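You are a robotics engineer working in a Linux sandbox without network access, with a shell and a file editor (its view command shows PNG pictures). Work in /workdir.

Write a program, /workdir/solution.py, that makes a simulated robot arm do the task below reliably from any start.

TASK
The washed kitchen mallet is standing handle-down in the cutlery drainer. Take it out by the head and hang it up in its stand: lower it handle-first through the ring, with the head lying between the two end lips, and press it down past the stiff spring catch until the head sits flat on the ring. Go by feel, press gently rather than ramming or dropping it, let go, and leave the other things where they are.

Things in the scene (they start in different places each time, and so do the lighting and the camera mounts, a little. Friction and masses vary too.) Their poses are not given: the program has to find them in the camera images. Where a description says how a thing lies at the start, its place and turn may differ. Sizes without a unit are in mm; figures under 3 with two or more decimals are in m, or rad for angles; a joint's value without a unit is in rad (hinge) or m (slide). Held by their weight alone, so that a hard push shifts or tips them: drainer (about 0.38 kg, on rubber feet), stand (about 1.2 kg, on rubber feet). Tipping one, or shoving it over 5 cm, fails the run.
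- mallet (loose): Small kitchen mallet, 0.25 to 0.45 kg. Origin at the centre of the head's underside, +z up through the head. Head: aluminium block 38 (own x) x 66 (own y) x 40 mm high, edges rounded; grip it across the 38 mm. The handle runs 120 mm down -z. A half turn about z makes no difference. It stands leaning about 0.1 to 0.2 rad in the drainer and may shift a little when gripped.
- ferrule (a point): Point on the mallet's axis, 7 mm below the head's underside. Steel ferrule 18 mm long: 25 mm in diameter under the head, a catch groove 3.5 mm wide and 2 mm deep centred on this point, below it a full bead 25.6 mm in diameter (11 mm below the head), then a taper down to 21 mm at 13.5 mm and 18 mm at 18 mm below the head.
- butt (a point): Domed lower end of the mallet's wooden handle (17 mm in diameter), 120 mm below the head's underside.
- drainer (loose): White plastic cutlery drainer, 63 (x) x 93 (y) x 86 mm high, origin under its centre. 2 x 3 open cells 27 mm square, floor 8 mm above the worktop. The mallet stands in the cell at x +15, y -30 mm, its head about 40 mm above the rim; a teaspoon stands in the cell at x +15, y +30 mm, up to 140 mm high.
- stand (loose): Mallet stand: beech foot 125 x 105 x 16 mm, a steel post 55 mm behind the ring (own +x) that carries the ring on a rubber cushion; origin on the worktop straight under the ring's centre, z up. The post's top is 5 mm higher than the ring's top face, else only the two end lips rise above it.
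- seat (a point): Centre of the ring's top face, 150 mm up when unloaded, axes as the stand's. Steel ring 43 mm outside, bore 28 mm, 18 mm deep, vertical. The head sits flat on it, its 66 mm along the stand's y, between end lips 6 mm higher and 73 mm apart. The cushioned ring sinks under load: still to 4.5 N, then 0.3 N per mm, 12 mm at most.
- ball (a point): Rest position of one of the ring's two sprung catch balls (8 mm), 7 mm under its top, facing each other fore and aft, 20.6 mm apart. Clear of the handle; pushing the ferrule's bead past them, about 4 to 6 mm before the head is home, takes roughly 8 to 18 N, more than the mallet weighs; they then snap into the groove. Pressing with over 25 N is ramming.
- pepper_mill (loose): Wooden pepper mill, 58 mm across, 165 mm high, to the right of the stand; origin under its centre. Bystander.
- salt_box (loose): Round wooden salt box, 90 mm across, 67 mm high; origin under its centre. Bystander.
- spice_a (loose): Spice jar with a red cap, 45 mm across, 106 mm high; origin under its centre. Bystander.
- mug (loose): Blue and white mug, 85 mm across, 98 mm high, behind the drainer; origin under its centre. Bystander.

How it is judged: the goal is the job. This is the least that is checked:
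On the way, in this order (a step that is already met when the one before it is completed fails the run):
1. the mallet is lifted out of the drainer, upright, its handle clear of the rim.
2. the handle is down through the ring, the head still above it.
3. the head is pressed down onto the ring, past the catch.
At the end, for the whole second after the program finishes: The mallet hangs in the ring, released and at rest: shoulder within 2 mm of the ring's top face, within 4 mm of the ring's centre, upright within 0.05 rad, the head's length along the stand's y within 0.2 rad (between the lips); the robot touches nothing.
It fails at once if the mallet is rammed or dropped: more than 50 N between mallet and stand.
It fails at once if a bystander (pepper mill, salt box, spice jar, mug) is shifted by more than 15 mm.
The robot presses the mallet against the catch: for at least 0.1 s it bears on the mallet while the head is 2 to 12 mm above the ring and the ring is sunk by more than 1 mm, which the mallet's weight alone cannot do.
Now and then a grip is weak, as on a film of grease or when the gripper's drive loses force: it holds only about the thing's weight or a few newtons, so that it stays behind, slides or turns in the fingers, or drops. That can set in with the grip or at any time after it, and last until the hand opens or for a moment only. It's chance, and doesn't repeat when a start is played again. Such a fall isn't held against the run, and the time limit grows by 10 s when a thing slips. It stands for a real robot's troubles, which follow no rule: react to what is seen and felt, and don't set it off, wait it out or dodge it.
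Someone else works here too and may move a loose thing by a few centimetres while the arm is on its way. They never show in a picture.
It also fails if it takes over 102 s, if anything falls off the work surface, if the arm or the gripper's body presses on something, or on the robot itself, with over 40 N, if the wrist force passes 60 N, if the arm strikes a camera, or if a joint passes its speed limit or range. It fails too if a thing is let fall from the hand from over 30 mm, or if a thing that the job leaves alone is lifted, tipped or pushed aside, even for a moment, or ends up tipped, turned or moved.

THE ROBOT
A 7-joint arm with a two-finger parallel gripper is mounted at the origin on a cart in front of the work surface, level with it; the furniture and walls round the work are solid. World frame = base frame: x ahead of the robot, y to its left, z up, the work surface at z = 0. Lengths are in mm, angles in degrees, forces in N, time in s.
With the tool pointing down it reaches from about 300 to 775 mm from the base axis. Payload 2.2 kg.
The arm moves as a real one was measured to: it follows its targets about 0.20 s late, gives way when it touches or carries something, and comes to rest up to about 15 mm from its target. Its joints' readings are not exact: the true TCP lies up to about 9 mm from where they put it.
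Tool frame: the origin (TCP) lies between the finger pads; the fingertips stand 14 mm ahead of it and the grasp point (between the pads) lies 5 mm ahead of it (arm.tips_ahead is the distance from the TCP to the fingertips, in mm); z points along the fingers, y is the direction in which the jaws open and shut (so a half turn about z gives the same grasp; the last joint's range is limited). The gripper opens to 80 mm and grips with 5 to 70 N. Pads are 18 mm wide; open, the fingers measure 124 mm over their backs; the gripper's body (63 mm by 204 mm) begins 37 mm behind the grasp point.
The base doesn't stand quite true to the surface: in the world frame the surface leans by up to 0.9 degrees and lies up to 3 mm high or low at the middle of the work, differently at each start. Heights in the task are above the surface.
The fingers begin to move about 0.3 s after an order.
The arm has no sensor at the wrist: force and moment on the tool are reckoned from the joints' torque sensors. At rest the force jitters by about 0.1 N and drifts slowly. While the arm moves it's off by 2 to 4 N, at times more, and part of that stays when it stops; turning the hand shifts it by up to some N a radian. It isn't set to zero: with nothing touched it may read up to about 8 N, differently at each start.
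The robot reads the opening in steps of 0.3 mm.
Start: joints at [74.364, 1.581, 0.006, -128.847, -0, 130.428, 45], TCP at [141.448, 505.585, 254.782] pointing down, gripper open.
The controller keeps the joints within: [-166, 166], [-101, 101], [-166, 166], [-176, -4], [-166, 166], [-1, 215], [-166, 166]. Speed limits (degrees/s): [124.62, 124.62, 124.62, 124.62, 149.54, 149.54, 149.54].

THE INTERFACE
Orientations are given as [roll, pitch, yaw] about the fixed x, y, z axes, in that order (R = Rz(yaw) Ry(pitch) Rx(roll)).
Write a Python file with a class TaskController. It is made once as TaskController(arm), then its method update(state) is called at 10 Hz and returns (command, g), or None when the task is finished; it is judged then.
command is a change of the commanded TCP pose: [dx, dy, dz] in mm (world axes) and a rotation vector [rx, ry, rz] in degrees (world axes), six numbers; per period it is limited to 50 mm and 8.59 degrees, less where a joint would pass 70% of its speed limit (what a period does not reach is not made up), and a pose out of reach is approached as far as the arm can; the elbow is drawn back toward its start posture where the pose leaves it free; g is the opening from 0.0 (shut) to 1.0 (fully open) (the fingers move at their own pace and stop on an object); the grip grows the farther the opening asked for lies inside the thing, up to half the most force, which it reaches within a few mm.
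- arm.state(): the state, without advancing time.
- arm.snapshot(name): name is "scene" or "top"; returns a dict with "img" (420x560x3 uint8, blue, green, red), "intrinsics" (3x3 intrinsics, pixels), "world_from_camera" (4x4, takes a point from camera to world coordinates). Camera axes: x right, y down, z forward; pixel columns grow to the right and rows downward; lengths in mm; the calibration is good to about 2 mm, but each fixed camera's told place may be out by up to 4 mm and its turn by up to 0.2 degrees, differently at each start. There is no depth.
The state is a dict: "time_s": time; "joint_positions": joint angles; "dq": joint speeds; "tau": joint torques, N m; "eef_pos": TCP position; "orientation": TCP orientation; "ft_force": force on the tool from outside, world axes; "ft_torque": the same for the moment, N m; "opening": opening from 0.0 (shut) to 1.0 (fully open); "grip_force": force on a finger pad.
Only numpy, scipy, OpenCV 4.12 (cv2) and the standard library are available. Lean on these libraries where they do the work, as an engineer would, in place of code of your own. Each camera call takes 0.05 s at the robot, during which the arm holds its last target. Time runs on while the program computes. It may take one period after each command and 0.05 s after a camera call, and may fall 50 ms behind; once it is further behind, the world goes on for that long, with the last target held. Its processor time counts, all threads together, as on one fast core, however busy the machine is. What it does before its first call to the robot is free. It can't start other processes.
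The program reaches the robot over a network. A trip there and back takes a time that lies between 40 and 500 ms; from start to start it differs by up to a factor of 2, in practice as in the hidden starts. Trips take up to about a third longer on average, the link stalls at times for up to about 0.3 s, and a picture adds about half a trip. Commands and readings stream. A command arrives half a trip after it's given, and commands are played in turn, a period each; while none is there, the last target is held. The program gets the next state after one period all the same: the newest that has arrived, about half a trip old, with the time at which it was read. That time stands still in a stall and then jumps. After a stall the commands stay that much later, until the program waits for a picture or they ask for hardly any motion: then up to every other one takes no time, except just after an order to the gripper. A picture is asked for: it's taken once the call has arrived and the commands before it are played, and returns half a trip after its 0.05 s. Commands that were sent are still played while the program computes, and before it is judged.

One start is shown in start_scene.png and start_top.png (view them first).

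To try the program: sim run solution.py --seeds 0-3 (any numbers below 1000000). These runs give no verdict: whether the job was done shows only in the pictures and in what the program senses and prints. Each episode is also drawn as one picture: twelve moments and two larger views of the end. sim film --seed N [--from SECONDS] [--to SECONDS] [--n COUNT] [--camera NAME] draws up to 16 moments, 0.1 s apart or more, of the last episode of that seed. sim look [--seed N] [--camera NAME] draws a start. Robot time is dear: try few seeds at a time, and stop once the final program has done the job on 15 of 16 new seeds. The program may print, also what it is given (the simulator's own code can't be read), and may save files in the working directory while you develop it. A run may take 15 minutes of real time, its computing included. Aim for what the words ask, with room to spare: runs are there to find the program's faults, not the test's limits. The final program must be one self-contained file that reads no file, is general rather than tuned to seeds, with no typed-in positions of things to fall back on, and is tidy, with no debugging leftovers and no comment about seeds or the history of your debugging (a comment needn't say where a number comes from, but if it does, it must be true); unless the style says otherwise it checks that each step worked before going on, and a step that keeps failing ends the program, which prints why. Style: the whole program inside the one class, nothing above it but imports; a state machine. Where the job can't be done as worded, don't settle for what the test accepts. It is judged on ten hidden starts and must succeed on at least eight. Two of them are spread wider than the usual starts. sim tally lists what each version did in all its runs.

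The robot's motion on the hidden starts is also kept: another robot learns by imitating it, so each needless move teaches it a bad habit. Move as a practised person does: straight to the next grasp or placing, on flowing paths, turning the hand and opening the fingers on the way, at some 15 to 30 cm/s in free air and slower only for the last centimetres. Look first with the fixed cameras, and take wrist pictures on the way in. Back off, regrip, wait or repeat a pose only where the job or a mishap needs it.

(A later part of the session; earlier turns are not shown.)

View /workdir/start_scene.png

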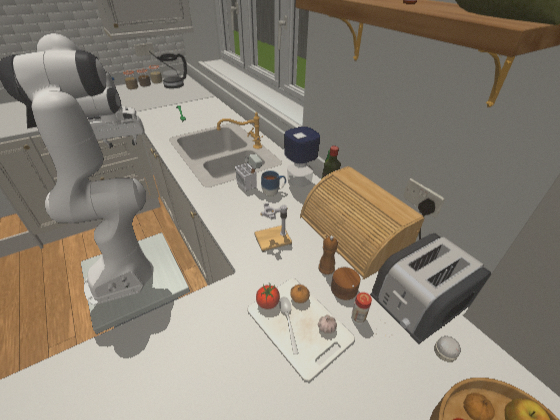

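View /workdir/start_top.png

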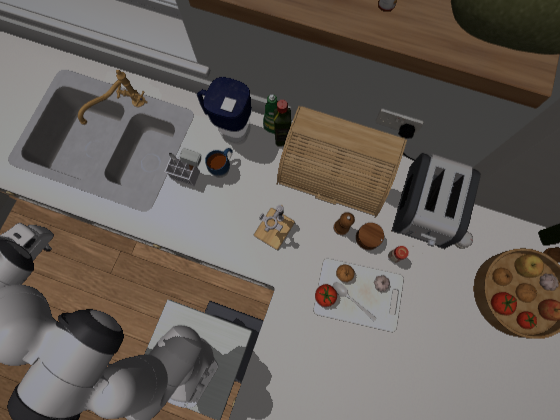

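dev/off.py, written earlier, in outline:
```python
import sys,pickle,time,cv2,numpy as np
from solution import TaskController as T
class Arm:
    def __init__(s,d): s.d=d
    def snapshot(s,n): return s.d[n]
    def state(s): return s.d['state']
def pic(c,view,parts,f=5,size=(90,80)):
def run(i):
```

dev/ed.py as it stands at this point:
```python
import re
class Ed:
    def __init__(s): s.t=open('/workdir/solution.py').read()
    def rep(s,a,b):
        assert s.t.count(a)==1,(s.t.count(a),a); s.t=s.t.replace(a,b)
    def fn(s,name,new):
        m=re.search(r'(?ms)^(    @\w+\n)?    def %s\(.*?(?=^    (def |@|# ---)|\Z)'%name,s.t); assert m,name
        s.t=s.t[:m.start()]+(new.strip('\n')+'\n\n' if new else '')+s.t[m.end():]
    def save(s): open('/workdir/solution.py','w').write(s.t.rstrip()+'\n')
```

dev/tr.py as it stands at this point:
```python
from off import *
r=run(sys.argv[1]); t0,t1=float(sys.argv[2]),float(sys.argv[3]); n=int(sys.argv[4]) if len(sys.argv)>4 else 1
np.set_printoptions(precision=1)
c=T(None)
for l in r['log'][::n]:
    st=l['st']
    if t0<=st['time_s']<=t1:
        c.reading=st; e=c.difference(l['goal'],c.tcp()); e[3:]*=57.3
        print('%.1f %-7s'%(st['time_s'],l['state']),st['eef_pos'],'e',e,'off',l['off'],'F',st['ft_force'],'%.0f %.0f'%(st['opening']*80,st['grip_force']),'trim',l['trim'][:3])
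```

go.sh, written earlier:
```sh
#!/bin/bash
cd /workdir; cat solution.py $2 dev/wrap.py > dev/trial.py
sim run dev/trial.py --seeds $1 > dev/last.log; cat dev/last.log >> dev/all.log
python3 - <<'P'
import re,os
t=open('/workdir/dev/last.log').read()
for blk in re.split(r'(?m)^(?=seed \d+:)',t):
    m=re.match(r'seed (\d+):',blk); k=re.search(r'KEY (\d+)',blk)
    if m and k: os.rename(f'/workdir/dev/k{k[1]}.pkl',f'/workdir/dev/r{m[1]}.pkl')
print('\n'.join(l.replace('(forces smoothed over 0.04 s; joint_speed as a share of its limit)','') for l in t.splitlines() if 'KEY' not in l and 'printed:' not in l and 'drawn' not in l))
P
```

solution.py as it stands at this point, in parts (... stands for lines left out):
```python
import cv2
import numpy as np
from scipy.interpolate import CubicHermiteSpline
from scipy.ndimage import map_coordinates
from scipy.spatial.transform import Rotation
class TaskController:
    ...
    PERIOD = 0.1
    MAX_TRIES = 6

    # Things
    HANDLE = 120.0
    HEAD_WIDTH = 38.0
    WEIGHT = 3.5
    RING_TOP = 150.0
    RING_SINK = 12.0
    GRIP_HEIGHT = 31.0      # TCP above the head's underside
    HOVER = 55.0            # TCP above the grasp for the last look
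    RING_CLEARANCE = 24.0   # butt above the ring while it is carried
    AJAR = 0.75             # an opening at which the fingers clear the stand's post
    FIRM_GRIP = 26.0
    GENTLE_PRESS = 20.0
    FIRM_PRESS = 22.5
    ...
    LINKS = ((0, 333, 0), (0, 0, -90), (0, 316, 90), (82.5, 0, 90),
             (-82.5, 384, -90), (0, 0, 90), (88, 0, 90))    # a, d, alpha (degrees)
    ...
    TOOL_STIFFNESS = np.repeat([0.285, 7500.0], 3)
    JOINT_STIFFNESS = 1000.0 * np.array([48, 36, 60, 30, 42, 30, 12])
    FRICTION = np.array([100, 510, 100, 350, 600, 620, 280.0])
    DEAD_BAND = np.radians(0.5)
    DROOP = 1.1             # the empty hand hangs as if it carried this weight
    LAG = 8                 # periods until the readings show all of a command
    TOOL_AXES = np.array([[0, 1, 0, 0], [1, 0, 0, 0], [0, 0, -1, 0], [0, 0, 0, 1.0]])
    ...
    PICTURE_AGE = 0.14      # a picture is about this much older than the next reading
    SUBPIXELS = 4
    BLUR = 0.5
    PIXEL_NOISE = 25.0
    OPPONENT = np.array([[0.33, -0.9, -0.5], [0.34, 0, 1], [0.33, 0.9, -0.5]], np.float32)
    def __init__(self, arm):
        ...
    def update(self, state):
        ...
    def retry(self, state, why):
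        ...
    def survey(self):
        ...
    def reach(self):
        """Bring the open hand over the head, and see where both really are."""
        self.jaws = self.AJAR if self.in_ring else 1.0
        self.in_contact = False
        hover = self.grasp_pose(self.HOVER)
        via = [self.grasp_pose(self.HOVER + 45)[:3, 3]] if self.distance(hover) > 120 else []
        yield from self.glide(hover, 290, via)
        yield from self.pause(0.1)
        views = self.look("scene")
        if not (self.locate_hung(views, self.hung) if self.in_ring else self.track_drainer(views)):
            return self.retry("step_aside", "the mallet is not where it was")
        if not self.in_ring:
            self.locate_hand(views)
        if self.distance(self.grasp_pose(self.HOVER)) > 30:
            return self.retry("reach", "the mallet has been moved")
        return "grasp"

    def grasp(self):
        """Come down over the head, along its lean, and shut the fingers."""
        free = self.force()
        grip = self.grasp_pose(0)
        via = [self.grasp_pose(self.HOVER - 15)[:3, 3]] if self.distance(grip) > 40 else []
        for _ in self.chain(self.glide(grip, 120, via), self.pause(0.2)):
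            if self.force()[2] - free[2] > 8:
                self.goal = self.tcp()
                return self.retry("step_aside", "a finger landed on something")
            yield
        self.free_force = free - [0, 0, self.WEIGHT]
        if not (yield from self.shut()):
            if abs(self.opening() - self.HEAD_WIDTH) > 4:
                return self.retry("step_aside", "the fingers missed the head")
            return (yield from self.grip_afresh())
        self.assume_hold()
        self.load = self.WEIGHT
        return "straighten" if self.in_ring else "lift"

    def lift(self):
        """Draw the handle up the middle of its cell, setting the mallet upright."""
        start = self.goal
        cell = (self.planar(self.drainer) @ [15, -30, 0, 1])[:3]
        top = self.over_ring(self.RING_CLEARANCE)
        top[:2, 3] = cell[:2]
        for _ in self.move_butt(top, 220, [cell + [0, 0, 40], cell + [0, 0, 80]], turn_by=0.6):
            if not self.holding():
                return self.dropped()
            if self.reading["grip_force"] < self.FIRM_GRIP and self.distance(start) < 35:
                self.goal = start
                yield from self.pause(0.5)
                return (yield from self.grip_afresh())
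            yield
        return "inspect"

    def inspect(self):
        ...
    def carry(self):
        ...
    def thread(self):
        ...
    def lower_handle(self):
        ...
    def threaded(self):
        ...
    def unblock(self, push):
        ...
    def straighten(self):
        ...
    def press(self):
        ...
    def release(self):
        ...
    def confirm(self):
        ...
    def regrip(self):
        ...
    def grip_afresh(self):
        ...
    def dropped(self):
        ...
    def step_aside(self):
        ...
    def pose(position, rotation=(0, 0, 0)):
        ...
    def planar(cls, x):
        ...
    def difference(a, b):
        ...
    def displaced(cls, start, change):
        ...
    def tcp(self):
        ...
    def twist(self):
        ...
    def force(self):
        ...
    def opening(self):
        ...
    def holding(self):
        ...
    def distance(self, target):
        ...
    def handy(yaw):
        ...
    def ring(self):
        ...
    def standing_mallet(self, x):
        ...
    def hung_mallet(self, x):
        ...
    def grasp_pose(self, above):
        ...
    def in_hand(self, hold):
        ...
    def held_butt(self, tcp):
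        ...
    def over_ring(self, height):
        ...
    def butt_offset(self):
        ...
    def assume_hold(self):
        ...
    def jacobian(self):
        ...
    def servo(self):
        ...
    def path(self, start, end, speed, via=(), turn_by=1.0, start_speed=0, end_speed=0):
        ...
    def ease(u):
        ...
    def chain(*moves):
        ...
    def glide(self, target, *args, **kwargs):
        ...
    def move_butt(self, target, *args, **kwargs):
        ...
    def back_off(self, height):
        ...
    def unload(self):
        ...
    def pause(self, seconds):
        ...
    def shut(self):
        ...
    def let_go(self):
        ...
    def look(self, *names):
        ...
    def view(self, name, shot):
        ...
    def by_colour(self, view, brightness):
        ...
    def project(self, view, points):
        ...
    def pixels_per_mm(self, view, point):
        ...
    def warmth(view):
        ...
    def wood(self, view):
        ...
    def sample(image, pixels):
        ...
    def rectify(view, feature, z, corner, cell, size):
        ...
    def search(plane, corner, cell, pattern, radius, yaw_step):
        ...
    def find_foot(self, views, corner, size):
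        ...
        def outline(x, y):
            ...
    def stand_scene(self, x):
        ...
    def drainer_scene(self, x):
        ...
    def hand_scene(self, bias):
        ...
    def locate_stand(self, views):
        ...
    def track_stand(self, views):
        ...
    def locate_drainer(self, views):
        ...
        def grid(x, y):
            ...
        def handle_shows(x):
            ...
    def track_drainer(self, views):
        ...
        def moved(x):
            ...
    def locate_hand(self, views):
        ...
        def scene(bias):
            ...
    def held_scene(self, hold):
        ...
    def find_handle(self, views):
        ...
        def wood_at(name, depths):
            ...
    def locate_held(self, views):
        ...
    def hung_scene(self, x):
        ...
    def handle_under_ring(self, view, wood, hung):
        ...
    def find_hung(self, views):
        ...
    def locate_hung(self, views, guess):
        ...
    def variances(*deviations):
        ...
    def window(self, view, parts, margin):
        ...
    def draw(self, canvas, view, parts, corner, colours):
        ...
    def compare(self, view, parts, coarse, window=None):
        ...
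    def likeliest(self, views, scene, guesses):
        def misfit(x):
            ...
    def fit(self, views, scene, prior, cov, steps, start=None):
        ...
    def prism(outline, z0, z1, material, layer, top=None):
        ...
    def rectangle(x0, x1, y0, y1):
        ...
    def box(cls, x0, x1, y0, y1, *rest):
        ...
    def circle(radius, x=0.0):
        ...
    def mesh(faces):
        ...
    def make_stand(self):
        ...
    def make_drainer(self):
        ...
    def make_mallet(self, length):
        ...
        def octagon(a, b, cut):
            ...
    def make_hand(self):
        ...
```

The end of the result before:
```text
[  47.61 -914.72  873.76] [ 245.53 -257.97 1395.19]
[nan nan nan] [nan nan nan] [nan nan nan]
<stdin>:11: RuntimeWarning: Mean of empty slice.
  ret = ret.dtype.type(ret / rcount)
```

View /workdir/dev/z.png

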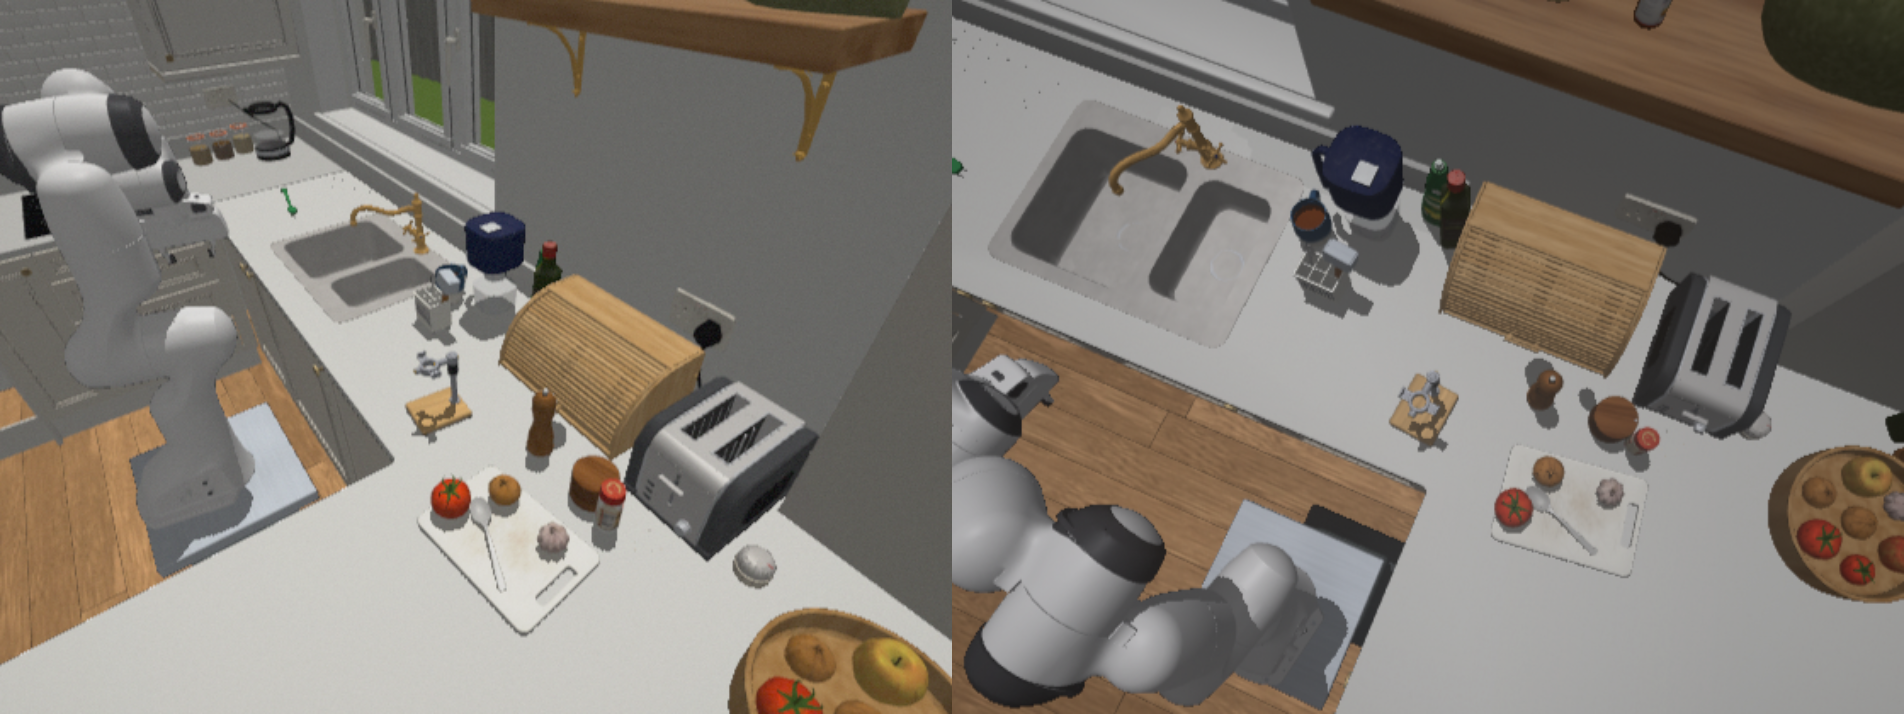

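```bash
cd /workdir/dev; export OMP_NUM_THREADS=1; python3 - <<'P'
from off import *
d=pickle.load(open('g102.pkl','rb')); c=T(Arm(d)); c.reading=d['state']; v=c.look('scene','top')
def tri(a,b):
    X=cv2.triangulatePoints(v['top']['matrix'],v['scene']['matrix'],np.array([[a[0]-952],[a[1]]])/1.7,np.array([[b[0]],[b[1]]])/1.7); return (X[:3]/X[3]).ravel()
print('shelf',tri((1312,3),(474,12)),'spout',tri((1118,190),(354,222)))
out=[]
for i in list(range(26))+[102]:
    s=pickle.load(open(f'g{i}.pkl','rb')); c=T(Arm(s)); c.reading=s['state']; v=c.look('scene','top'); p=[]
    for n in ('top','scene'):
        im=v[n]['img']; u,w=c.project(v[n],np.array([820,150,250.])).astype(int)
        m=(im[...,0]>1.3*im[...,1])&(im[...,0]>1.3*im[...,2]); k=np.zeros_like(m); k[w-30:w+25,u-30:u+30]=1
        ys,xs=np.nonzero(m&k); p.append(np.array([[xs.mean()],[ys.mean()]]))
    X=cv2.triangulatePoints(v['top']['matrix'],v['scene']['matrix'],*p); out.append((X[:3]/X[3]).ravel())
out=np.array(out); print(np.nanmean(out,0),np.nanstd(out,0))
P
python3 - <<'P'
from ed import Ed
e=Ed()
e.fn('grasp_pose','''
    def cramped(self):
        """Whether a hand that leans like the mallet would come near the furniture behind it."""
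        return not self.in_ring and self.mallet[0, 3] + self.HAND_ROOM > self.FREE_DEPTH

    def grasp_pose(self, above):
        """Along the mallet's axis or, where that is cramped, upright and from the robot's side."""
        grip = self.mallet @ self.pose((0, 0, self.GRIP_HEIGHT))
        if self.cramped():
            back = np.interp(above, [self.HOVER - 5, self.HOVER], [9, 27])
            grip = grip @ self.pose((-back, 0, 0), (0, np.arcsin(grip[2, 0]), 0))
        return self.pose(-self.bias) @ grip @ self.pose((0, 0, above)) @ self.TOOL_AXES
''')
e.rep('''        via = [self.grasp_pose(self.HOVER - 15)[:3, 3]] if''','''        via = [self.grasp_pose(self.HOVER - 10)[:3, 3]] if''')
e.rep('''        top[:2, 3] = cell[:2]
''','''        top[:2, 3] = cell[:2]
        if self.cramped():
            top = self.displaced(top, [0, 0, 0, 0, -0.12, 0])
''')
e.rep('''    GRIP_HEIGHT =''','''    FREE_DEPTH = 750.0      # further ahead, the kitchen's fixed furnishings begin
    HAND_ROOM = 145.0       # what the leaning hand needs beyond the mallet
    GRIP_HEIGHT =''')
e.save()
P
./go.sh 102-102; python3 tr.py 102 3 9.5 2
```

```text
shelf [758.47 130.08 738.1 ] spout [633.34 661.48 138.59]
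[839.57 175.08 214.52] [17.83 15.1  31.25]
seed 102: ran (22.24 s, 0.73 s of it while the program computed)
  peaks : {'wrist_N': 18.51, 'joint_speed': 0.31}
    reach@0.5 grasp@4.0 lift@6.5 carry@8.5 thread@11.1 press@14.8 release@18.0 confirm@20.3 The mallet hangs in its stand.
    done@20.8 | seen [ 0.4   0.01  0.   -0.02] felt -1.1 
1 run
3.0 reach   [499.7 243.9 251.6] e [116.9 -73.5 -17.4   0.9   0.6   2.8] off [0. 0. 0.] F [ 2.6 -3.6  1.2] 80 0 trim [ 0.  -0.   0.1]
3.2 reach   [540.2 213.7 248.1] e [104.8 -61.7 -26.8   1.1   0.7   2.7] off [0. 0. 0.] F [ 3.8 -2.4 -0.2] 80 0 trim [ 0.  -0.   0.1]
3.4 reach   [584.8 179.  244.3] e [ 62.9 -28.  -29.1   1.    0.3   1.9] off [0. 0. 0.] F [ 4.4 -3.6  0.3] 80 0 trim [ 0.  -0.   0.1]
3.6 grasp   [626.6 150.5 232.8] e [ 21.3   0.4 -17.8   0.6   0.5   1.2] off [0. 0. 0.] F [ 5.3 -4.5  0.8] 80 0 trim [0.3 0.3 0.4]
4.2 grasp   [646.6 150.5 214.1] e [ 7.1  1.2 -4.6  0.   0.3  0.2] off [0. 0. 0.] F [ 3.5 -3.  -0. ] 80 0 trim [0.5 0.5 0.6]
4.4 grasp   [646.8 150.3 214.3] e [ 16.7   3.7 -21.6   0.    0.3   0.3] off [0. 0. 0.] F [ 4.  -3.4  0.3] 80 0 trim [0.5 0.6 0.6]
4.6 grasp   [647.3 151.7 214.3] e [ 21.    5.  -43.   -0.4   0.3   0.2] off [0. 0. 0.] F [ 4.1 -3.5  0.3] 80 0 trim [0.5 0.5 0.6]
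4.8 grasp   [651.9 153.1 209.2] e [ 17.5   5.5 -52.2  -0.9   0.1   0.2] off [0. 0. 0.] F [ 4.4 -3.5 -0.1] 80 0 trim [0.4 0.5 0.6]
5.0 grasp   [657.9 154.9 194.4] e [ 11.6   4.  -40.1  -1.   -0.2   0.2] off [0. 0. 0.] F [ 4.1 -2.8  0.2] 80 0 trim [0.4 0.5 0.6]
5.2 grasp   [663.2 157.9 168.6] e [  6.3   1.  -14.2  -0.9  -0.4   0.1] off [0. 0. 0.] F [ 5.  -2.6 -1.4] 80 0 trim [0.7 0.5 0.6]
5.4 grasp   [663.9 159.6 154.6] e [ 5.5 -0.7 -0.3 -0.7 -0.6 -0.2] off [0. 0. 0.] F [ 3.1 -2.8  0.2] 80 0 trim [1.8 0.5 0.6]
5.6 grasp   [664.1 159.2 152.9] e [ 5.4 -0.3  1.4 -0.5 -0.6 -0.7] off [0. 0. 0.] F [ 0.4 -4.1  1.6] 80 0 trim [2.9 0.4 0.8]
5.8 grasp   [664.1 158.7 152.7] e [ 5.3  0.2  1.6 -0.  -0.6 -0.9] off [0. 0. 0.] F [-0.4 -3.9  1.9] 80 0 trim [3.9 0.4 1.1]
6.0 grasp   [664.1 158.7 152.7] e [ 5.3  0.2  1.6  0.3 -0.6 -0.7] off [0. 0. 0.] F [-1.9 -4.4  1.7] 75 0 trim [5.  0.4 1.4]
6.2 grasp   [664.1 159.2 152.8] e [ 5.3 -0.3  1.6  0.8 -0.6 -0.2] off [0. 0. 0.] F [-3.3 -4.1  1.8] 51 0 trim [6.1 0.4 1.7]
6.4 grasp   [664.1 159.6 152.8] e [ 5.4 -0.7  1.6  0.8 -0.7 -0. ] off [0. 0. 0.] F [-2.9 -4.   0.9] 38 34 trim [7.1 0.3 2.1]
6.5 lift    [664.1 159.6 152.7] e [ 2.8 -0.5  7.1  0.4 -1.1 -0.1] off [ 205.5  287.7 -140.4] F [-5.3 -4.3  2.5] 38 34 trim [8.  0.1 2.2]
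6.8 lift    [664.1 159.7 152.8] e [-7.3  2.6 36.9 -2.5 -3.  -0.5] off [ 205.2  288.7 -140.2] F [-8.5 -4.7  2.5] 38 34 trim [7.8 0.1 2.2]
7.0 lift    [664.1 159.8 152.9] e [-17.1  11.   82.8  -6.6  -5.9  -1.1] off [ 205.2  289.4 -140. ] F [-8.1 -4.5 -0.2] 38 34 trim [7.  0.  2.2]
7.2 lift    [664.2 159.7 153.6] e [-20.2  14.5 128.   -7.6  -6.8  -1.2] off [ 205.5  288.3 -139.5] F [-3.3 -2.8 -6.8] 38 34 trim [6.  0.  2.2]
7.3 lift    [664.4 160.  158.1] e [-20.4  14.1 153.5  -6.8  -6.4  -1. ] off [ 206.8  286.5 -135.2] F [-1.8 -3.1 -7.8] 38 34 trim [5.1 0.  2.2]
7.6 lift    [665.8 170.3 210.2] e [-21.8   3.8 107.1  -2.9  -1.9  -0.4] off [219.8 286.9 -83.4] F [ 4.4 -3.3 -4.5] 38 34 trim [4.4 0.  2.2]
8.8 carry   [648.1 176.3 323.4] e [-7.1 -6.8 -2.7 -0.5  0.4  0.1] off [201.6 290.9  30.2] F [ 4.2 -2.8 -4.2] 38 34 trim [ 3.7 -0.3  1.4]
9.1 carry   [648.1 176.3 323.4] e [-26.1 -35.7   4.3  -0.6   0.8   0.1] off [201.6 290.8  30.2] F [ 4.1 -2.6 -4.2] 38 34 trim [ 3.6 -0.3  1.3]
9.2 carry   [648.  174.4 323.2] e [-55.5 -78.7  11.3  -0.7   1.5   0.1] off [201.6 288.2  30. ] F [ 5.2 -1.9 -4.7] 38 34 trim [ 3.2 -0.2  1.3]
9.4 carry   [642.7 160.8 324.6] e [ -80.2 -110.8   15.    -0.6    1.9    0.2] off [195.5 273.8  31.4] F [ 4.2 -1.3 -6.1] 38 34 trim [ 2.7 -0.2  1.3]
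```

```bash
cd /workdir/dev; export OMP_NUM_THREADS=1; sed -i 's/\[9, 27\]/[11, 27]/' ../solution.py; python3 - <<'P'
from off import *
o=[]
for i in list(range(26))+[102]:
    s=pickle.load(open(f'g{i}.pkl','rb')); c=T(Arm(s)); c.reading=s['state']; v=c.look('top')['top']
    p=c.rectify(v,v['img'][...,1],274,(764,101),1,(80,80)); ys,xs=np.nonzero(p>(p.max()+np.median(p))/2); o.append((764+xs.mean(),101+ys.mean()))
print(np.mean(o,0),np.std(o,0))
P
./go.sh 13-13; python3 tr.py 13 4 8.6 2; ./go.sh 23-23; python3 tr.py 23 4 8.6 2
```

```text
[797.92 142.81] [4.04 2.71]
seed 13: ran (21.58 s, 0.95 s of it while the program computed)
  peaks : {'wrist_N': 16.84, 'joint_speed': 0.49}; upsets: ['stand was moved 32 mm at 3.4 s']
    reach@0.5 grasp@4.0 lift@6.5 carry@8.5 thread@10.4 press@14.1 release@17.4 confirm@19.7 The mallet hangs in its stand.
    done@20.1 | seen [ 5.37 -0.    0.    0.  ] felt 3.3 
1 run
4.3 grasp   [588.5  64.6 214.6] e [ 5.8  3.  -3.5  0.4  0.9  0.4] off [0. 0. 0.] F [-1.1  7.7  2.9] 80 0 trim [0.1 0.4 0.6]
4.5 grasp   [588.1  65.1 214.6] e [ 17.2   7.5 -19.6   0.2   0.6   0.3] off [0. 0. 0.] F [-0.8  8.3  2.9] 80 0 trim [0.1 0.4 0.6]
4.7 grasp   [588.5  66.9 214.9] e [ 22.4  10.3 -41.5  -0.3   0.1   0.2] off [0. 0. 0.] F [-2.   8.3  2.3] 80 0 trim [0.1 0.3 0.6]
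4.9 grasp   [595.9  70.6 206.2] e [ 16.    9.  -47.4  -0.4  -0.2  -0.1] off [0. 0. 0.] F [-1.   8.   2.7] 80 0 trim [0.1 0.3 0.6]
5.1 grasp   [602.3  74.6 188.2] e [  9.5   5.4 -32.1  -0.   -0.4  -0.4] off [0. 0. 0.] F [-0.3  7.   3.3] 80 0 trim [0.1 0.3 0.6]
5.3 grasp   [605.9  78.3 164.1] e [ 5.9  1.7 -8.1  0.3 -0.6 -0.6] off [0. 0. 0.] F [-1.6  8.4  3.1] 80 0 trim [0.4 0.3 0.6]
5.5 grasp   [606.7  79.5 154.9] e [ 5.1  0.5  1.1  0.2 -0.7 -0.6] off [0. 0. 0.] F [-0.7  8.2  1.8] 80 0 trim [1.4 0.4 0.6]
5.7 grasp   [608.2  79.8 154.8] e [ 3.6  0.2  1.3 -0.4 -0.5 -0.4] off [0. 0. 0.] F [-0.   7.9  2.7] 80 0 trim [2.2 0.5 0.9]
5.9 grasp   [609.5  80.3 155.2] e [ 2.4 -0.3  0.8 -0.8 -0.3 -0.3] off [0. 0. 0.] F [-1.2  8.7  2.8] 80 0 trim [2.7 0.4 1. ]
6.1 grasp   [610.8  80.9 155.9] e [ 1.  -0.9  0.2 -1.1 -0.1 -0.2] off [0. 0. 0.] F [-1.6  9.2  2.7] 64 0 trim [3.  0.3 1.1]
6.3 grasp   [612.4  81.3 156.9] e [-0.6 -1.3 -0.9 -0.8  0.   0. ] off [0. 0. 0.] F [-0.3  9.6  3.5] 43 0 trim [3.  0.1 1. ]
6.5 lift    [612.7  81.6 157.1] e [-1.  -1.5 -0.4 -0.4 -0.1  0.2] off [  23.3  132.2 -138.9] F [-0.3  8.8  3.5] 39 33 trim [ 2.8 -0.2  0.8]
6.7 lift    [612.7  81.9 157.1] e [-4.7 -0.2 16.7 -1.1 -1.1 -3. ] off [  23.1  131.2 -139.1] F [-1.1  9.   3.2] 39 33 trim [ 2.7 -0.6  0.8]
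6.9 lift    [613.1  82.  157.4] e [-13.1   6.9  57.9  -4.   -3.5 -10.7] off [  23.5  131.  -138.9] F [-1.8  9.3 -0.2] 39 33 trim [ 2.5 -0.6  0.8]
7.1 lift    [614.7  82.2 159.6] e [-21.2  15.8 102.2  -6.5  -5.5 -17.4] off [  26.2  130.1 -136.8] F [ 0.6  8.5 -1.8] 39 33 trim [ 2.2 -0.5  0.8]
7.3 lift    [616.   82.3 174. ] e [-22.5  15.7 129.   -5.2  -4.8 -13.8] off [  30.4  126.3 -122.8] F [-1.5  8.1 -3.7] 39 33 trim [ 1.9 -0.4  0.8]
7.5 lift    [614.3  90.1 212.7] e [-20.8   7.9 107.2  -2.   -2.4  -7. ] off [ 36.4 125.  -84.4] F [-2.   7.5 -2.7] 39 33 trim [ 1.6 -0.4  0.8]
7.7 carry   [605.1 105.2 268.6] e [-11.6  -7.4  52.7  -0.2  -0.2  -1.5] off [ 34.8 157.1  27.9] F [-0.1  9.3 -2.3] 39 33 trim [ 1.3 -0.6  0.4]
seed 23: ran (27.58 s, 1.37 s of it while the program computed)
  peaks : {'wrist_N': 16.64, 'joint_speed': 0.42}; upsets: ['stand was moved 27 mm at 12.7 s']
    reach@0.5 grasp@3.7 lift@6.1 carry@8.1 thread@11.1 Trying again: the handle did not enter the ring.
    carry@13.9 Trying again: the ring is not under the handle.
    thread@16.4 press@19.8 release@23.3 confirm@25.7 The mallet hangs in its stand.
    done@26.1 | seen [ 0. -0. -0.  0.] felt 3.4 
1 run
4.1 grasp   [599.  237.3 210.8] e [ 12.2   1.5 -10.2  -0.    0.9   0.3] off [0. 0. 0.] F [-5.7  2.8  0.2] 80 0 trim [0.2 0.7 0.5]
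4.3 grasp   [598.1 237.8 211.7] e [ 18.2   3.4 -31.   -0.3  -0.    0.3] off [0. 0. 0.] F [-5.6  3.7 -0.1] 80 0 trim [0.1 0.7 0.5]
4.5 grasp   [603.3 237.9 209.1] e [ 14.    5.3 -43.   -0.5  -0.3   0.4] off [0. 0. 0.] F [-5.4  4.1  0. ] 80 0 trim [0.1 0.7 0.5]
4.7 grasp   [609.8 239.5 189.2] e [  7.6   4.1 -26.1  -0.5  -0.6   0.4] off [0. 0. 0.] F [-6.4  3.2  1.2] 80 0 trim [0.1 0.7 0.5]
4.9 grasp   [612.1 242.6 168.5] e [ 5.3  1.  -5.4 -0.4 -0.8  0.4] off [0. 0. 0.] F [-5.6  3.   0.3] 80 0 trim [0.4 0.7 0.5]
5.1 grasp   [612.9 244.1 161.8] e [ 4.4 -0.6  1.3 -0.5 -0.8  0.3] off [0. 0. 0.] F [-5.8  3.9 -0.2] 80 0 trim [1.3 0.7 0.5]
5.3 grasp   [614.2 244.1 162.6] e [ 3.2 -0.5  0.6 -0.5 -0.6 -0.1] off [0. 0. 0.] F [-5.4  4.4  0.1] 80 0 trim [2.  0.5 0.6]
5.5 grasp   [615.2 243.8 163.2] e [ 2.1 -0.2 -0.1 -0.2 -0.3 -0.6] off [0. 0. 0.] F [-5.9  4.4 -0.5] 80 0 trim [2.5 0.5 0.6]
5.7 grasp   [616.2 243.4 163.8] e [ 1.2  0.1 -0.7  0.  -0.1 -1.1] off [0. 0. 0.] F [-4.5  5.6 -0.5] 64 1 trim [2.7 0.5 0.5]
5.9 grasp   [617.9 243.5 165.2] e [-0.6  0.  -2.1  0.2  0.3 -1.2] off [0. 0. 0.] F [-4.8  6.6 -0.5] 44 0 trim [2.7 0.5 0.2]
6.1 lift    [618.2 243.7 165.4] e [-1.  -0.1 -1.7  0.3  0.2 -0.8] off [ 131.6  463.5 -145.1] F [-5.7  4.8  0.7] 38 35 trim [ 2.5  0.5 -0.3]
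6.3 lift    [618.2 243.7 165.4] e [-6.   0.6 13.7 -0.8 -0.6 -2.9] off [ 131.6  463.6 -145.1] F [-5.2  4.7  1.2] 38 35 trim [ 2.4  0.4 -0.3]
6.5 lift    [618.5 243.8 165.7] e [-15.3   5.6  51.4  -3.5  -2.5  -9.5] off [ 131.9  464.  -144.8] F [-5.5  3.7 -1.9] 38 35 trim [ 2.3  0.4 -0.3]
6.7 lift    [619.2 244.3 169.1] e [-23.   14.   90.6  -5.6  -4.2 -15.8] off [ 134.   462.4 -141.5] F [-5.5  3.1 -6.1] 38 35 trim [ 2.   0.4 -0.3]
6.9 lift    [619.7 249.4 194.2] e [-24.5  10.3 107.8  -4.2  -2.7 -11.9] off [ 140.7  462.3 -116.8] F [-4.2  1.7 -5.9] 38 35 trim [ 1.7  0.3 -0.3]
7.1 lift    [613.  257.2 227.6] e [-17.8   2.4 102.   -2.1  -1.7  -6.7] off [137.6 463.4 -83.6] F [-4.1  2.5 -5.4] 38 34 trim [ 1.5  0.3 -0.3]
7.3 lift    [598.7 267.4 285.7] e [-3.5 -7.7 49.1 -0.4 -0.4 -1.2] off [127.3 467.4 -25.2] F [-3.9  3.  -4.5] 38 35 trim [ 1.3  0.2 -0.3]
8.4 carry   [597.2 261.3 335.1] e [-3.3 -7.6  2.7 -0.2 -0.   0. ] off [116.2 457.9  23.7] F [-5.3  3.  -3.9] 38 35 trim [ 0.8 -0.  -0.3]
```

```bash
cd /workdir/dev; export OMP_NUM_THREADS=1; python3 - <<'P'
from ed import Ed
e=Ed()
e.fn('cramped','''
    def cramped(self):
        """From 0 to 1: how far a hand leaning like the mallet would reach into the furniture."""
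        excess = self.mallet[0, 3] + self.HAND_ROOM - self.FREE_DEPTH
        return 0.0 if self.in_ring else np.clip(excess / 50, 0, 1)
''')
e.fn('grasp_pose','''
    def grasp_pose(self, above):
        """Along the mallet's axis; where it is cramped, more upright and from the robot's side."""
        back = self.cramped() * (10 + 0.6 * max(above - 45, 0))
        righting = self.cramped() * np.arcsin(self.mallet[2, 0])
        grip = self.mallet @ self.pose((-back, 0, self.GRIP_HEIGHT), (0, righting, 0))
        return self.pose(-self.bias) @ grip @ self.pose((0, 0, above)) @ self.TOOL_AXES
''')
e.rep('self.HOVER - 10)','self.HOVER - 15)')
e.rep('''        top = self.over_ring(self.RING_CLEARANCE)
        top[:2, 3] = cell[:2]
        if self.cramped():
            top = self.displaced(top, [0, 0, 0, 0, -0.12, 0])
''','''        lean_back = [0, 0, 0, 0, -0.12 * self.cramped(), 0]
        top = self.displaced(self.over_ring(self.RING_CLEARANCE), lean_back)
        top[:2, 3] = cell[:2]
''')
e.save()
P
./go.sh 102-102; python3 tr.py 102 3.4 8 2; awk 'length>100{print FILENAME": "FNR}' ../solution.py
```

```text
seed 102: ran (22.05 s, 1.1 s of it while the program computed)
  peaks : {'wrist_N': 18.9, 'joint_speed': 0.33}
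    reach@0.5 grasp@4.0 lift@6.3 carry@8.4 thread@11.1 press@14.8 release@17.9 confirm@20.1 The mallet hangs in its stand.
    done@20.6 | seen [ 0.48  0.01  0.   -0.01] felt -0.9 
1 run
3.5 reach   [586.5 176.6 244.3] e [ 72.  -26.5 -30.9   1.    0.3   2. ] off [0. 0. 0.] F [ 3.8 -2.3 -0.5] 80 0 trim [ 0.  -0.   0.1]
3.7 grasp   [629.6 149.9 233.2] e [ 29.    0.3 -20.1   0.7   0.4   1.2] off [0. 0. 0.] F [ 4.7 -2.9  0.6] 80 0 trim [0.3 0.4 0.4]
4.3 grasp   [657.8 149.6 212.1] e [ 3.9  2.3 -7.1  0.   0.5  0.3] off [0. 0. 0.] F [ 4.1 -2.8  0.6] 80 0 trim [0.6 0.5 0.6]
4.5 grasp   [658.1 149.7 212.4] e [  7.8   5.6 -27.4  -0.1   0.5   0.3] off [0. 0. 0.] F [ 4.1 -3.6  0.6] 80 0 trim [0.6 0.6 0.6]
4.7 grasp   [658.1 151.5 211.3] e [  9.4   6.8 -46.9  -0.5   0.4   0.2] off [0. 0. 0.] F [ 4.9 -3.5  0.2] 80 0 trim [0.6 0.5 0.6]
4.9 grasp   [659.3 154.2 201. ] e [  8.5   5.3 -45.3  -1.   -0.1   0.1] off [0. 0. 0.] F [ 4.7 -3.3  0.6] 80 0 trim [0.5 0.5 0.6]
5.1 grasp   [661.7 157.6 179. ] e [  6.1   2.  -23.6  -1.   -0.4   0.1] off [0. 0. 0.] F [ 4.1 -2.4 -0.9] 80 0 trim [0.7 0.5 0.6]
5.3 grasp   [662.6 159.6 160.4] e [ 5.2 -0.1 -5.  -0.9 -0.6 -0.1] off [0. 0. 0.] F [ 4.3 -2.5 -1.9] 80 0 trim [1.5 0.5 0.6]
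5.5 grasp   [663.5 159.9 153.8] e [ 4.3 -0.4  1.6 -0.6 -0.5 -0.6] off [0. 0. 0.] F [ 4.3 -2.6 -0.4] 80 0 trim [2.5 0.4 0.7]
5.7 grasp   [664.1 159.5 154.2] e [ 3.7  0.   1.1 -0.3 -0.4 -0.8] off [0. 0. 0.] F [ 1.3 -3.5  1.2] 80 0 trim [3.2 0.4 0.9]
5.9 grasp   [664.2 159.6 154.2] e [ 3.7 -0.1  1.1  0.2 -0.4 -0.6] off [0. 0. 0.] F [-0.1 -3.5  1.6] 77 0 trim [3.9 0.4 1.1]
6.0 grasp   [664.1 159.9 154.2] e [ 3.7 -0.4  1.1  0.5 -0.5 -0.2] off [0. 0. 0.] F [-0.9 -4.   0.1] 64 1 trim [4.7 0.3 1.4]
6.3 grasp   [664.1 160.3 154.2] e [ 3.7 -0.8  1.1  0.8 -0.5  0.1] off [0. 0. 0.] F [-1.6 -3.3  0.5] 38 25 trim [5.4 0.1 1.6]
6.5 lift    [664.1 160.4 154.2] e [ 1.3 -0.6  6.8  0.2 -0.9 -0. ] off [ 206.4  287.8 -140.5] F [-5.5 -4.2  2.9] 38 34 trim [ 6.  -0.   1.7]
6.5 lift    [664.1 160.4 154.2] e [-8.2  2.8 36.8 -2.3 -2.8 -0.4] off [ 206.4  287.8 -140.5] F [-5.4 -4.2  3. ] 38 34 trim [ 5.9 -0.1  1.7]
6.8 lift    [664.2 160.4 154.5] e [-17.9  11.4  82.6  -6.5  -5.7  -1.1] off [ 206.2  288.9 -140. ] F [-5.6 -3.9 -2.3] 38 34 trim [ 5.3 -0.1  1.7]
7.1 lift    [664.3 160.3 155.7] e [-21.   14.8 127.3  -7.3  -6.6  -1.2] off [ 206.7  287.4 -139. ] F [-2.4 -2.8 -7.9] 38 34 trim [ 4.5 -0.1  1.7]
7.3 lift    [664.8 163.5 177.8] e [-21.6  11.6 135.3  -5.1  -4.8  -0.8] off [ 212.1  284.9 -117.4] F [ 2.6 -2.5 -5.4] 38 34 trim [ 3.8 -0.1  1.7]
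7.3 lift    [665.4 167.  194.9] e [-22.1   8.1 123.9  -3.9  -3.3  -0.6] off [ 216.5  285.3 -100.3] F [ 2.7 -3.5 -6.7] 38 34 trim [ 3.3 -0.1  1.7]
```

```bash
cd /workdir && md5sum solution.py; sim run solution.py --seeds 104-109 | sed 's/(forces smoothed.*limit)//'
```

```text
25f9d723dd40e5cdf676f38f819a1aa4  solution.py
seed 104: ran (21.76 s, 0.88 s of it while the program computed)
  peaks : {'wrist_N': 16.9, 'joint_speed': 0.52}
  printed:
    The mallet hangs in its stand.
seed 105: ran (28.52 s, 1.01 s of it while the program computed)
  peaks : {'wrist_N': 17.72, 'joint_speed': 0.42}; upsets: ['stand was moved 29 mm at 14.2 s']
  printed:
    Trying again: the handle is beside the ring.
    The mallet hangs in its stand.
seed 106: ran (21.43 s, 0.92 s of it while the program computed)
  peaks : {'wrist_N': 17.72, 'joint_speed': 0.28}
  printed:
    The mallet hangs in its stand.
seed 107: ran (22.87 s, 1.02 s of it while the program computed)
  peaks : {'wrist_N': 18.43, 'joint_speed': 0.38}
  printed:
    The mallet hangs in its stand.
seed 108: ran (22.42 s, 0.84 s of it while the program computed)
  peaks : {'wrist_N': 17.57, 'joint_speed': 0.42}; upsets: ['stand was moved 27 mm at 5.0 s']
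  printed:
    The mallet hangs in its stand.
seed 109: ran (22.64 s, 1.27 s of it while the program computed)
  peaks : {'wrist_N': 18.74, 'joint_speed': 0.5}
  printed:
    The mallet hangs in its stand.
seed 104 drawn, picture: /workdir/pics/film_81_104.png
seed 105 drawn, picture: /workdir/pics/film_81_105.png
seed 106 drawn, picture: /workdir/pics/film_81_106.png
seed 107 drawn, picture: /workdir/pics/film_81_107.png
seed 108 drawn, picture: /workdir/pics/film_81_108.png
seed 109 drawn, picture: /workdir/pics/film_81_109.png
6 run
```

View /workdir/pics/film_81_105.png

```bash
cd /workdir && sim run solution.py --seeds 110-114 | sed 's/(forces smoothed.*limit)//' | grep -v drawn
```

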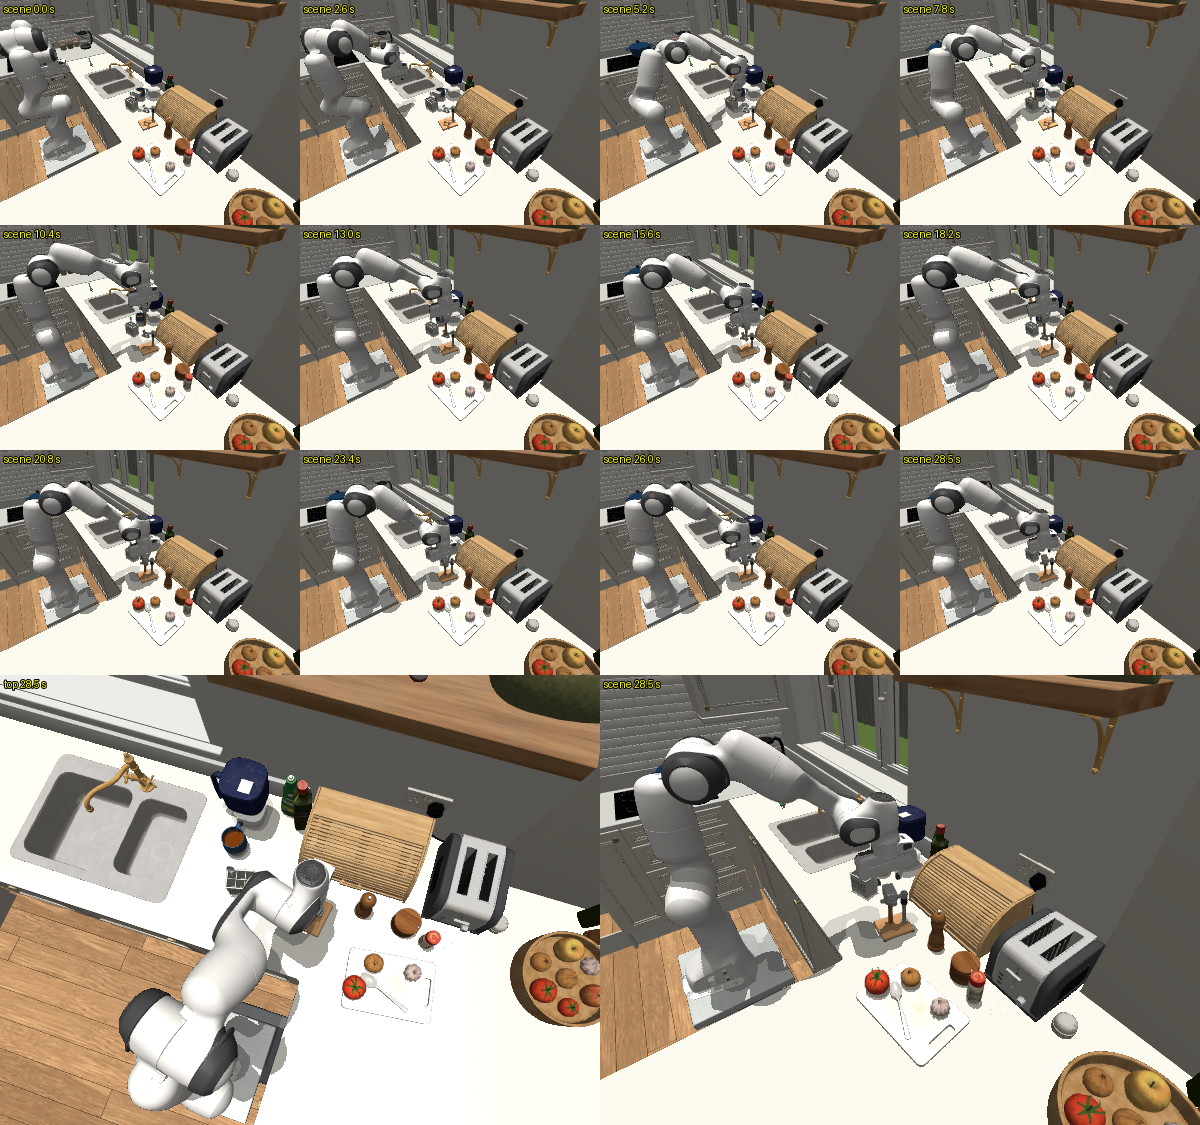

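```text
seed 110: ran (23.38 s, 0.96 s of it while the program computed)
  peaks : {'wrist_N': 19.2, 'joint_speed': 0.42}
  printed:
    The mallet hangs in its stand.
seed 111: ran (22.73 s, 0.98 s of it while the program computed)
  peaks : {'wrist_N': 18.7, 'joint_speed': 0.27}
  printed:
    The mallet hangs in its stand.
seed 112: ran (23.43 s, 0.83 s of it while the program computed)
  peaks : {'wrist_N': 18.88, 'joint_speed': 0.45}
  printed:
    The mallet hangs in its stand.
seed 113: ran (21.92 s, 0.79 s of it while the program computed)
  peaks : {'wrist_N': 19.13, 'joint_speed': 0.49}
  printed:
    The mallet hangs in its stand.
seed 114: ran (23.51 s, 0.99 s of it while the program computed)
  peaks : {'wrist_N': 20.27, 'joint_speed': 0.49}
  printed:
    The mallet hangs in its stand.
5 run
```

```bash
cd /workdir && sim run solution.py --seeds 115-119 | sed 's/(forces smoothed.*limit)//' | grep -v drawn; python3 - <<'P'
import cv2,glob,numpy as np
t=[]
for s in range(104,120):
    f=sorted(glob.glob(f'pics/film_*_{s}.png'))[-1]; im=cv2.imread(f)[675:,600:]
    c=cv2.resize(im[170:310,210:350],None,fx=3,fy=3,interpolation=cv2.INTER_CUBIC); cv2.putText(c,str(s),(5,22),0,.8,(0,0,255),2); t.append(c)
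cv2.imwrite('dev/z.png',np.vstack([np.hstack(t[i:i+4]) for i in range(0,16,4)]))
P
```

View /workdir/dev/z.png

```text
seed 115: ran (23.28 s, 0.72 s of it while the program computed)
  peaks : {'wrist_N': 19.2, 'joint_speed': 0.35}
  printed:
    The mallet hangs in its stand.
seed 116: ran (22.78 s, 0.72 s of it while the program computed)
  peaks : {'wrist_N': 19.44, 'joint_speed': 0.32}
  printed:
    The mallet hangs in its stand.
seed 117: ran (30.64 s, 1.09 s of it while the program computed)
  peaks : {'wrist_N': 17.61, 'joint_speed': 0.41}; upsets: ['stand was moved 29 mm at 14.6 s']
  printed:
    Trying again: the handle is beside the ring.
    The mallet hangs in its stand.
seed 118: ran (21.95 s, 0.73 s of it while the program computed)
  peaks : {'wrist_N': 15.55, 'joint_speed': 0.31}
  printed:
    The mallet hangs in its stand.
seed 119: ran (22.1 s, 0.63 s of it while the program computed)
  peaks : {'wrist_N': 18.21, 'joint_speed': 0.54}
  printed:
    The mallet hangs in its stand.
5 run
```

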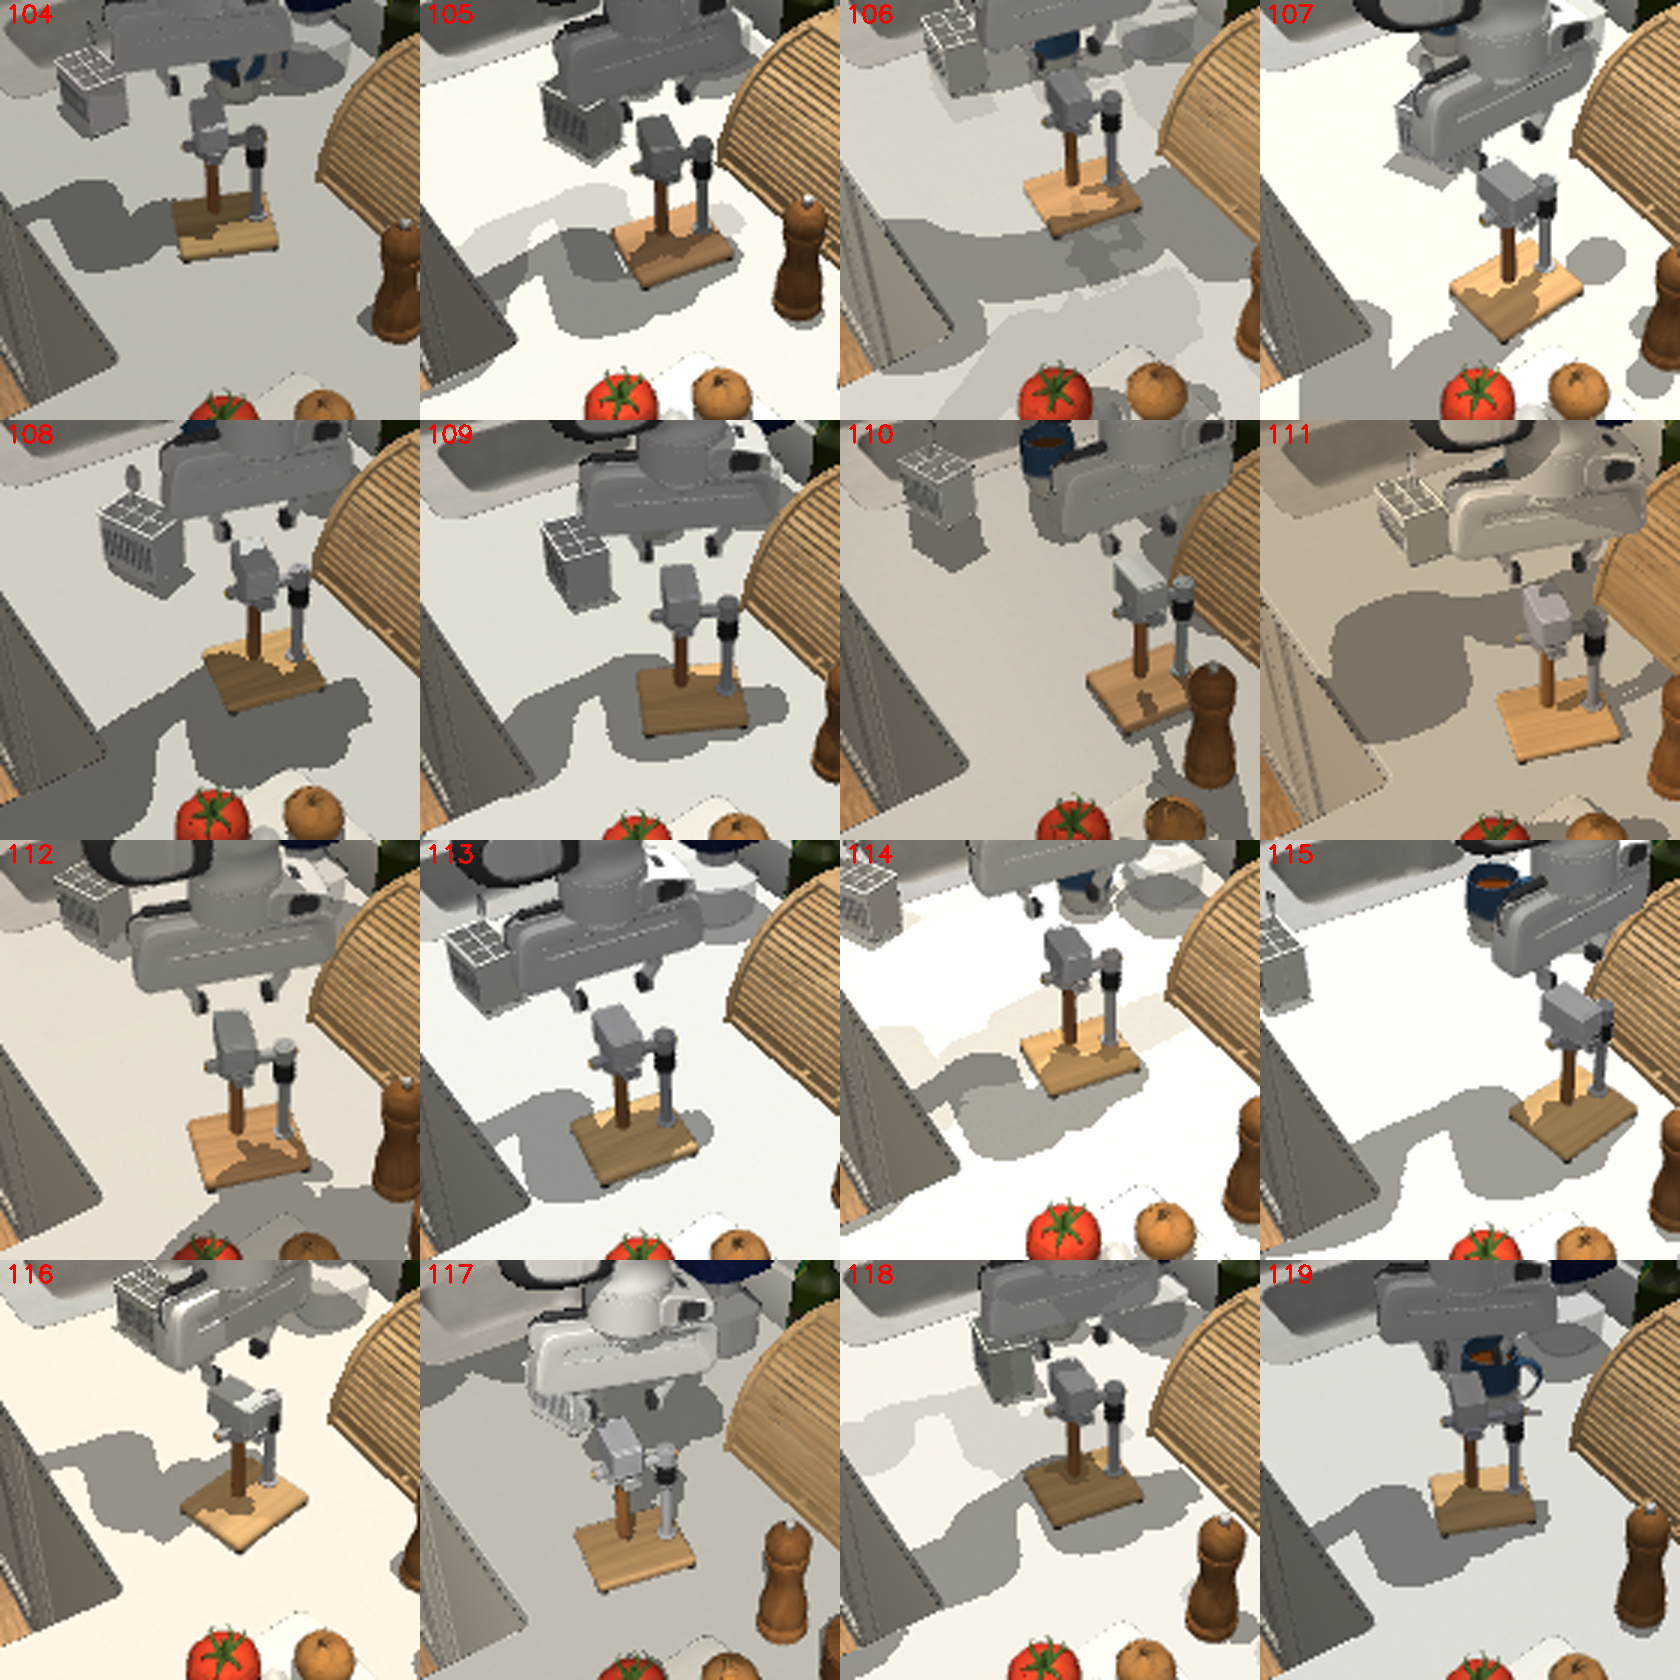

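```bash
cd /workdir && sim tally | tail -25; md5sum solution.py; grep -niE 'seed|dbg|debug|open\(|pickle' solution.py; wc -l solution.py
```

```text
versions 1-13: 57 runs
version 14, dev/trial.py: 1 runs, on seeds 26; peak wrist force 21 N, highest fall 0 mm, largest shift of a thing to be left alone 0 mm
version 15, dev/trial.py: 2 runs, on seeds 25,28; peak wrist force 23 N, highest fall 66 mm, largest shift of a thing to be left alone 0 mm
version 16, dev/trial.py: 1 runs, on seeds 27; peak wrist force 21 N, highest fall 0 mm, largest shift of a thing to be left alone 0 mm
version 17, dev/trial.py: 1 runs, on seeds 25; peak wrist force 22 N, highest fall 0 mm, largest shift of a thing to be left alone 0 mm
version 18, dev/trial.py: 1 runs, on seeds 29; peak wrist force 22 N, highest fall 0 mm, largest shift of a thing to be left alone 0 mm
version 19, dev/trial.py: 1 runs, on seeds 30; peak wrist force 17 N, highest fall 68 mm, largest shift of a thing to be left alone 0 mm
version 20, dev/trial.py: 3 runs, on seeds 31-33; peak wrist force 19 N, highest fall 0 mm, largest shift of a thing to be left alone 1 mm
version 21, solution.py: 4 runs, on seeds 100-103; peak wrist force 36 N, highest fall 0 mm, largest shift of a thing to be left alone 0 mm
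version 22, dev/trial.py: 1 runs, on seeds 102; peak wrist force 18 N, highest fall 0 mm, largest shift of a thing to be left alone 0 mm
version 23, dev/trial.py: 2 runs, on seeds 13,23; peak wrist force 17 N, highest fall 0 mm, largest shift of a thing to be left alone 0 mm
version 24, dev/trial.py: 1 runs, on seeds 102; peak wrist force 19 N, highest fall 0 mm, largest shift of a thing to be left alone 0 mm
version 25, solution.py as it stands: 16 runs, on seeds 104-119; peak wrist force 20 N, highest fall 0 mm, largest shift of a thing to be left alone 1 mm
25f9d723dd40e5cdf676f38f819a1aa4  solution.py
1086 solution.py
```

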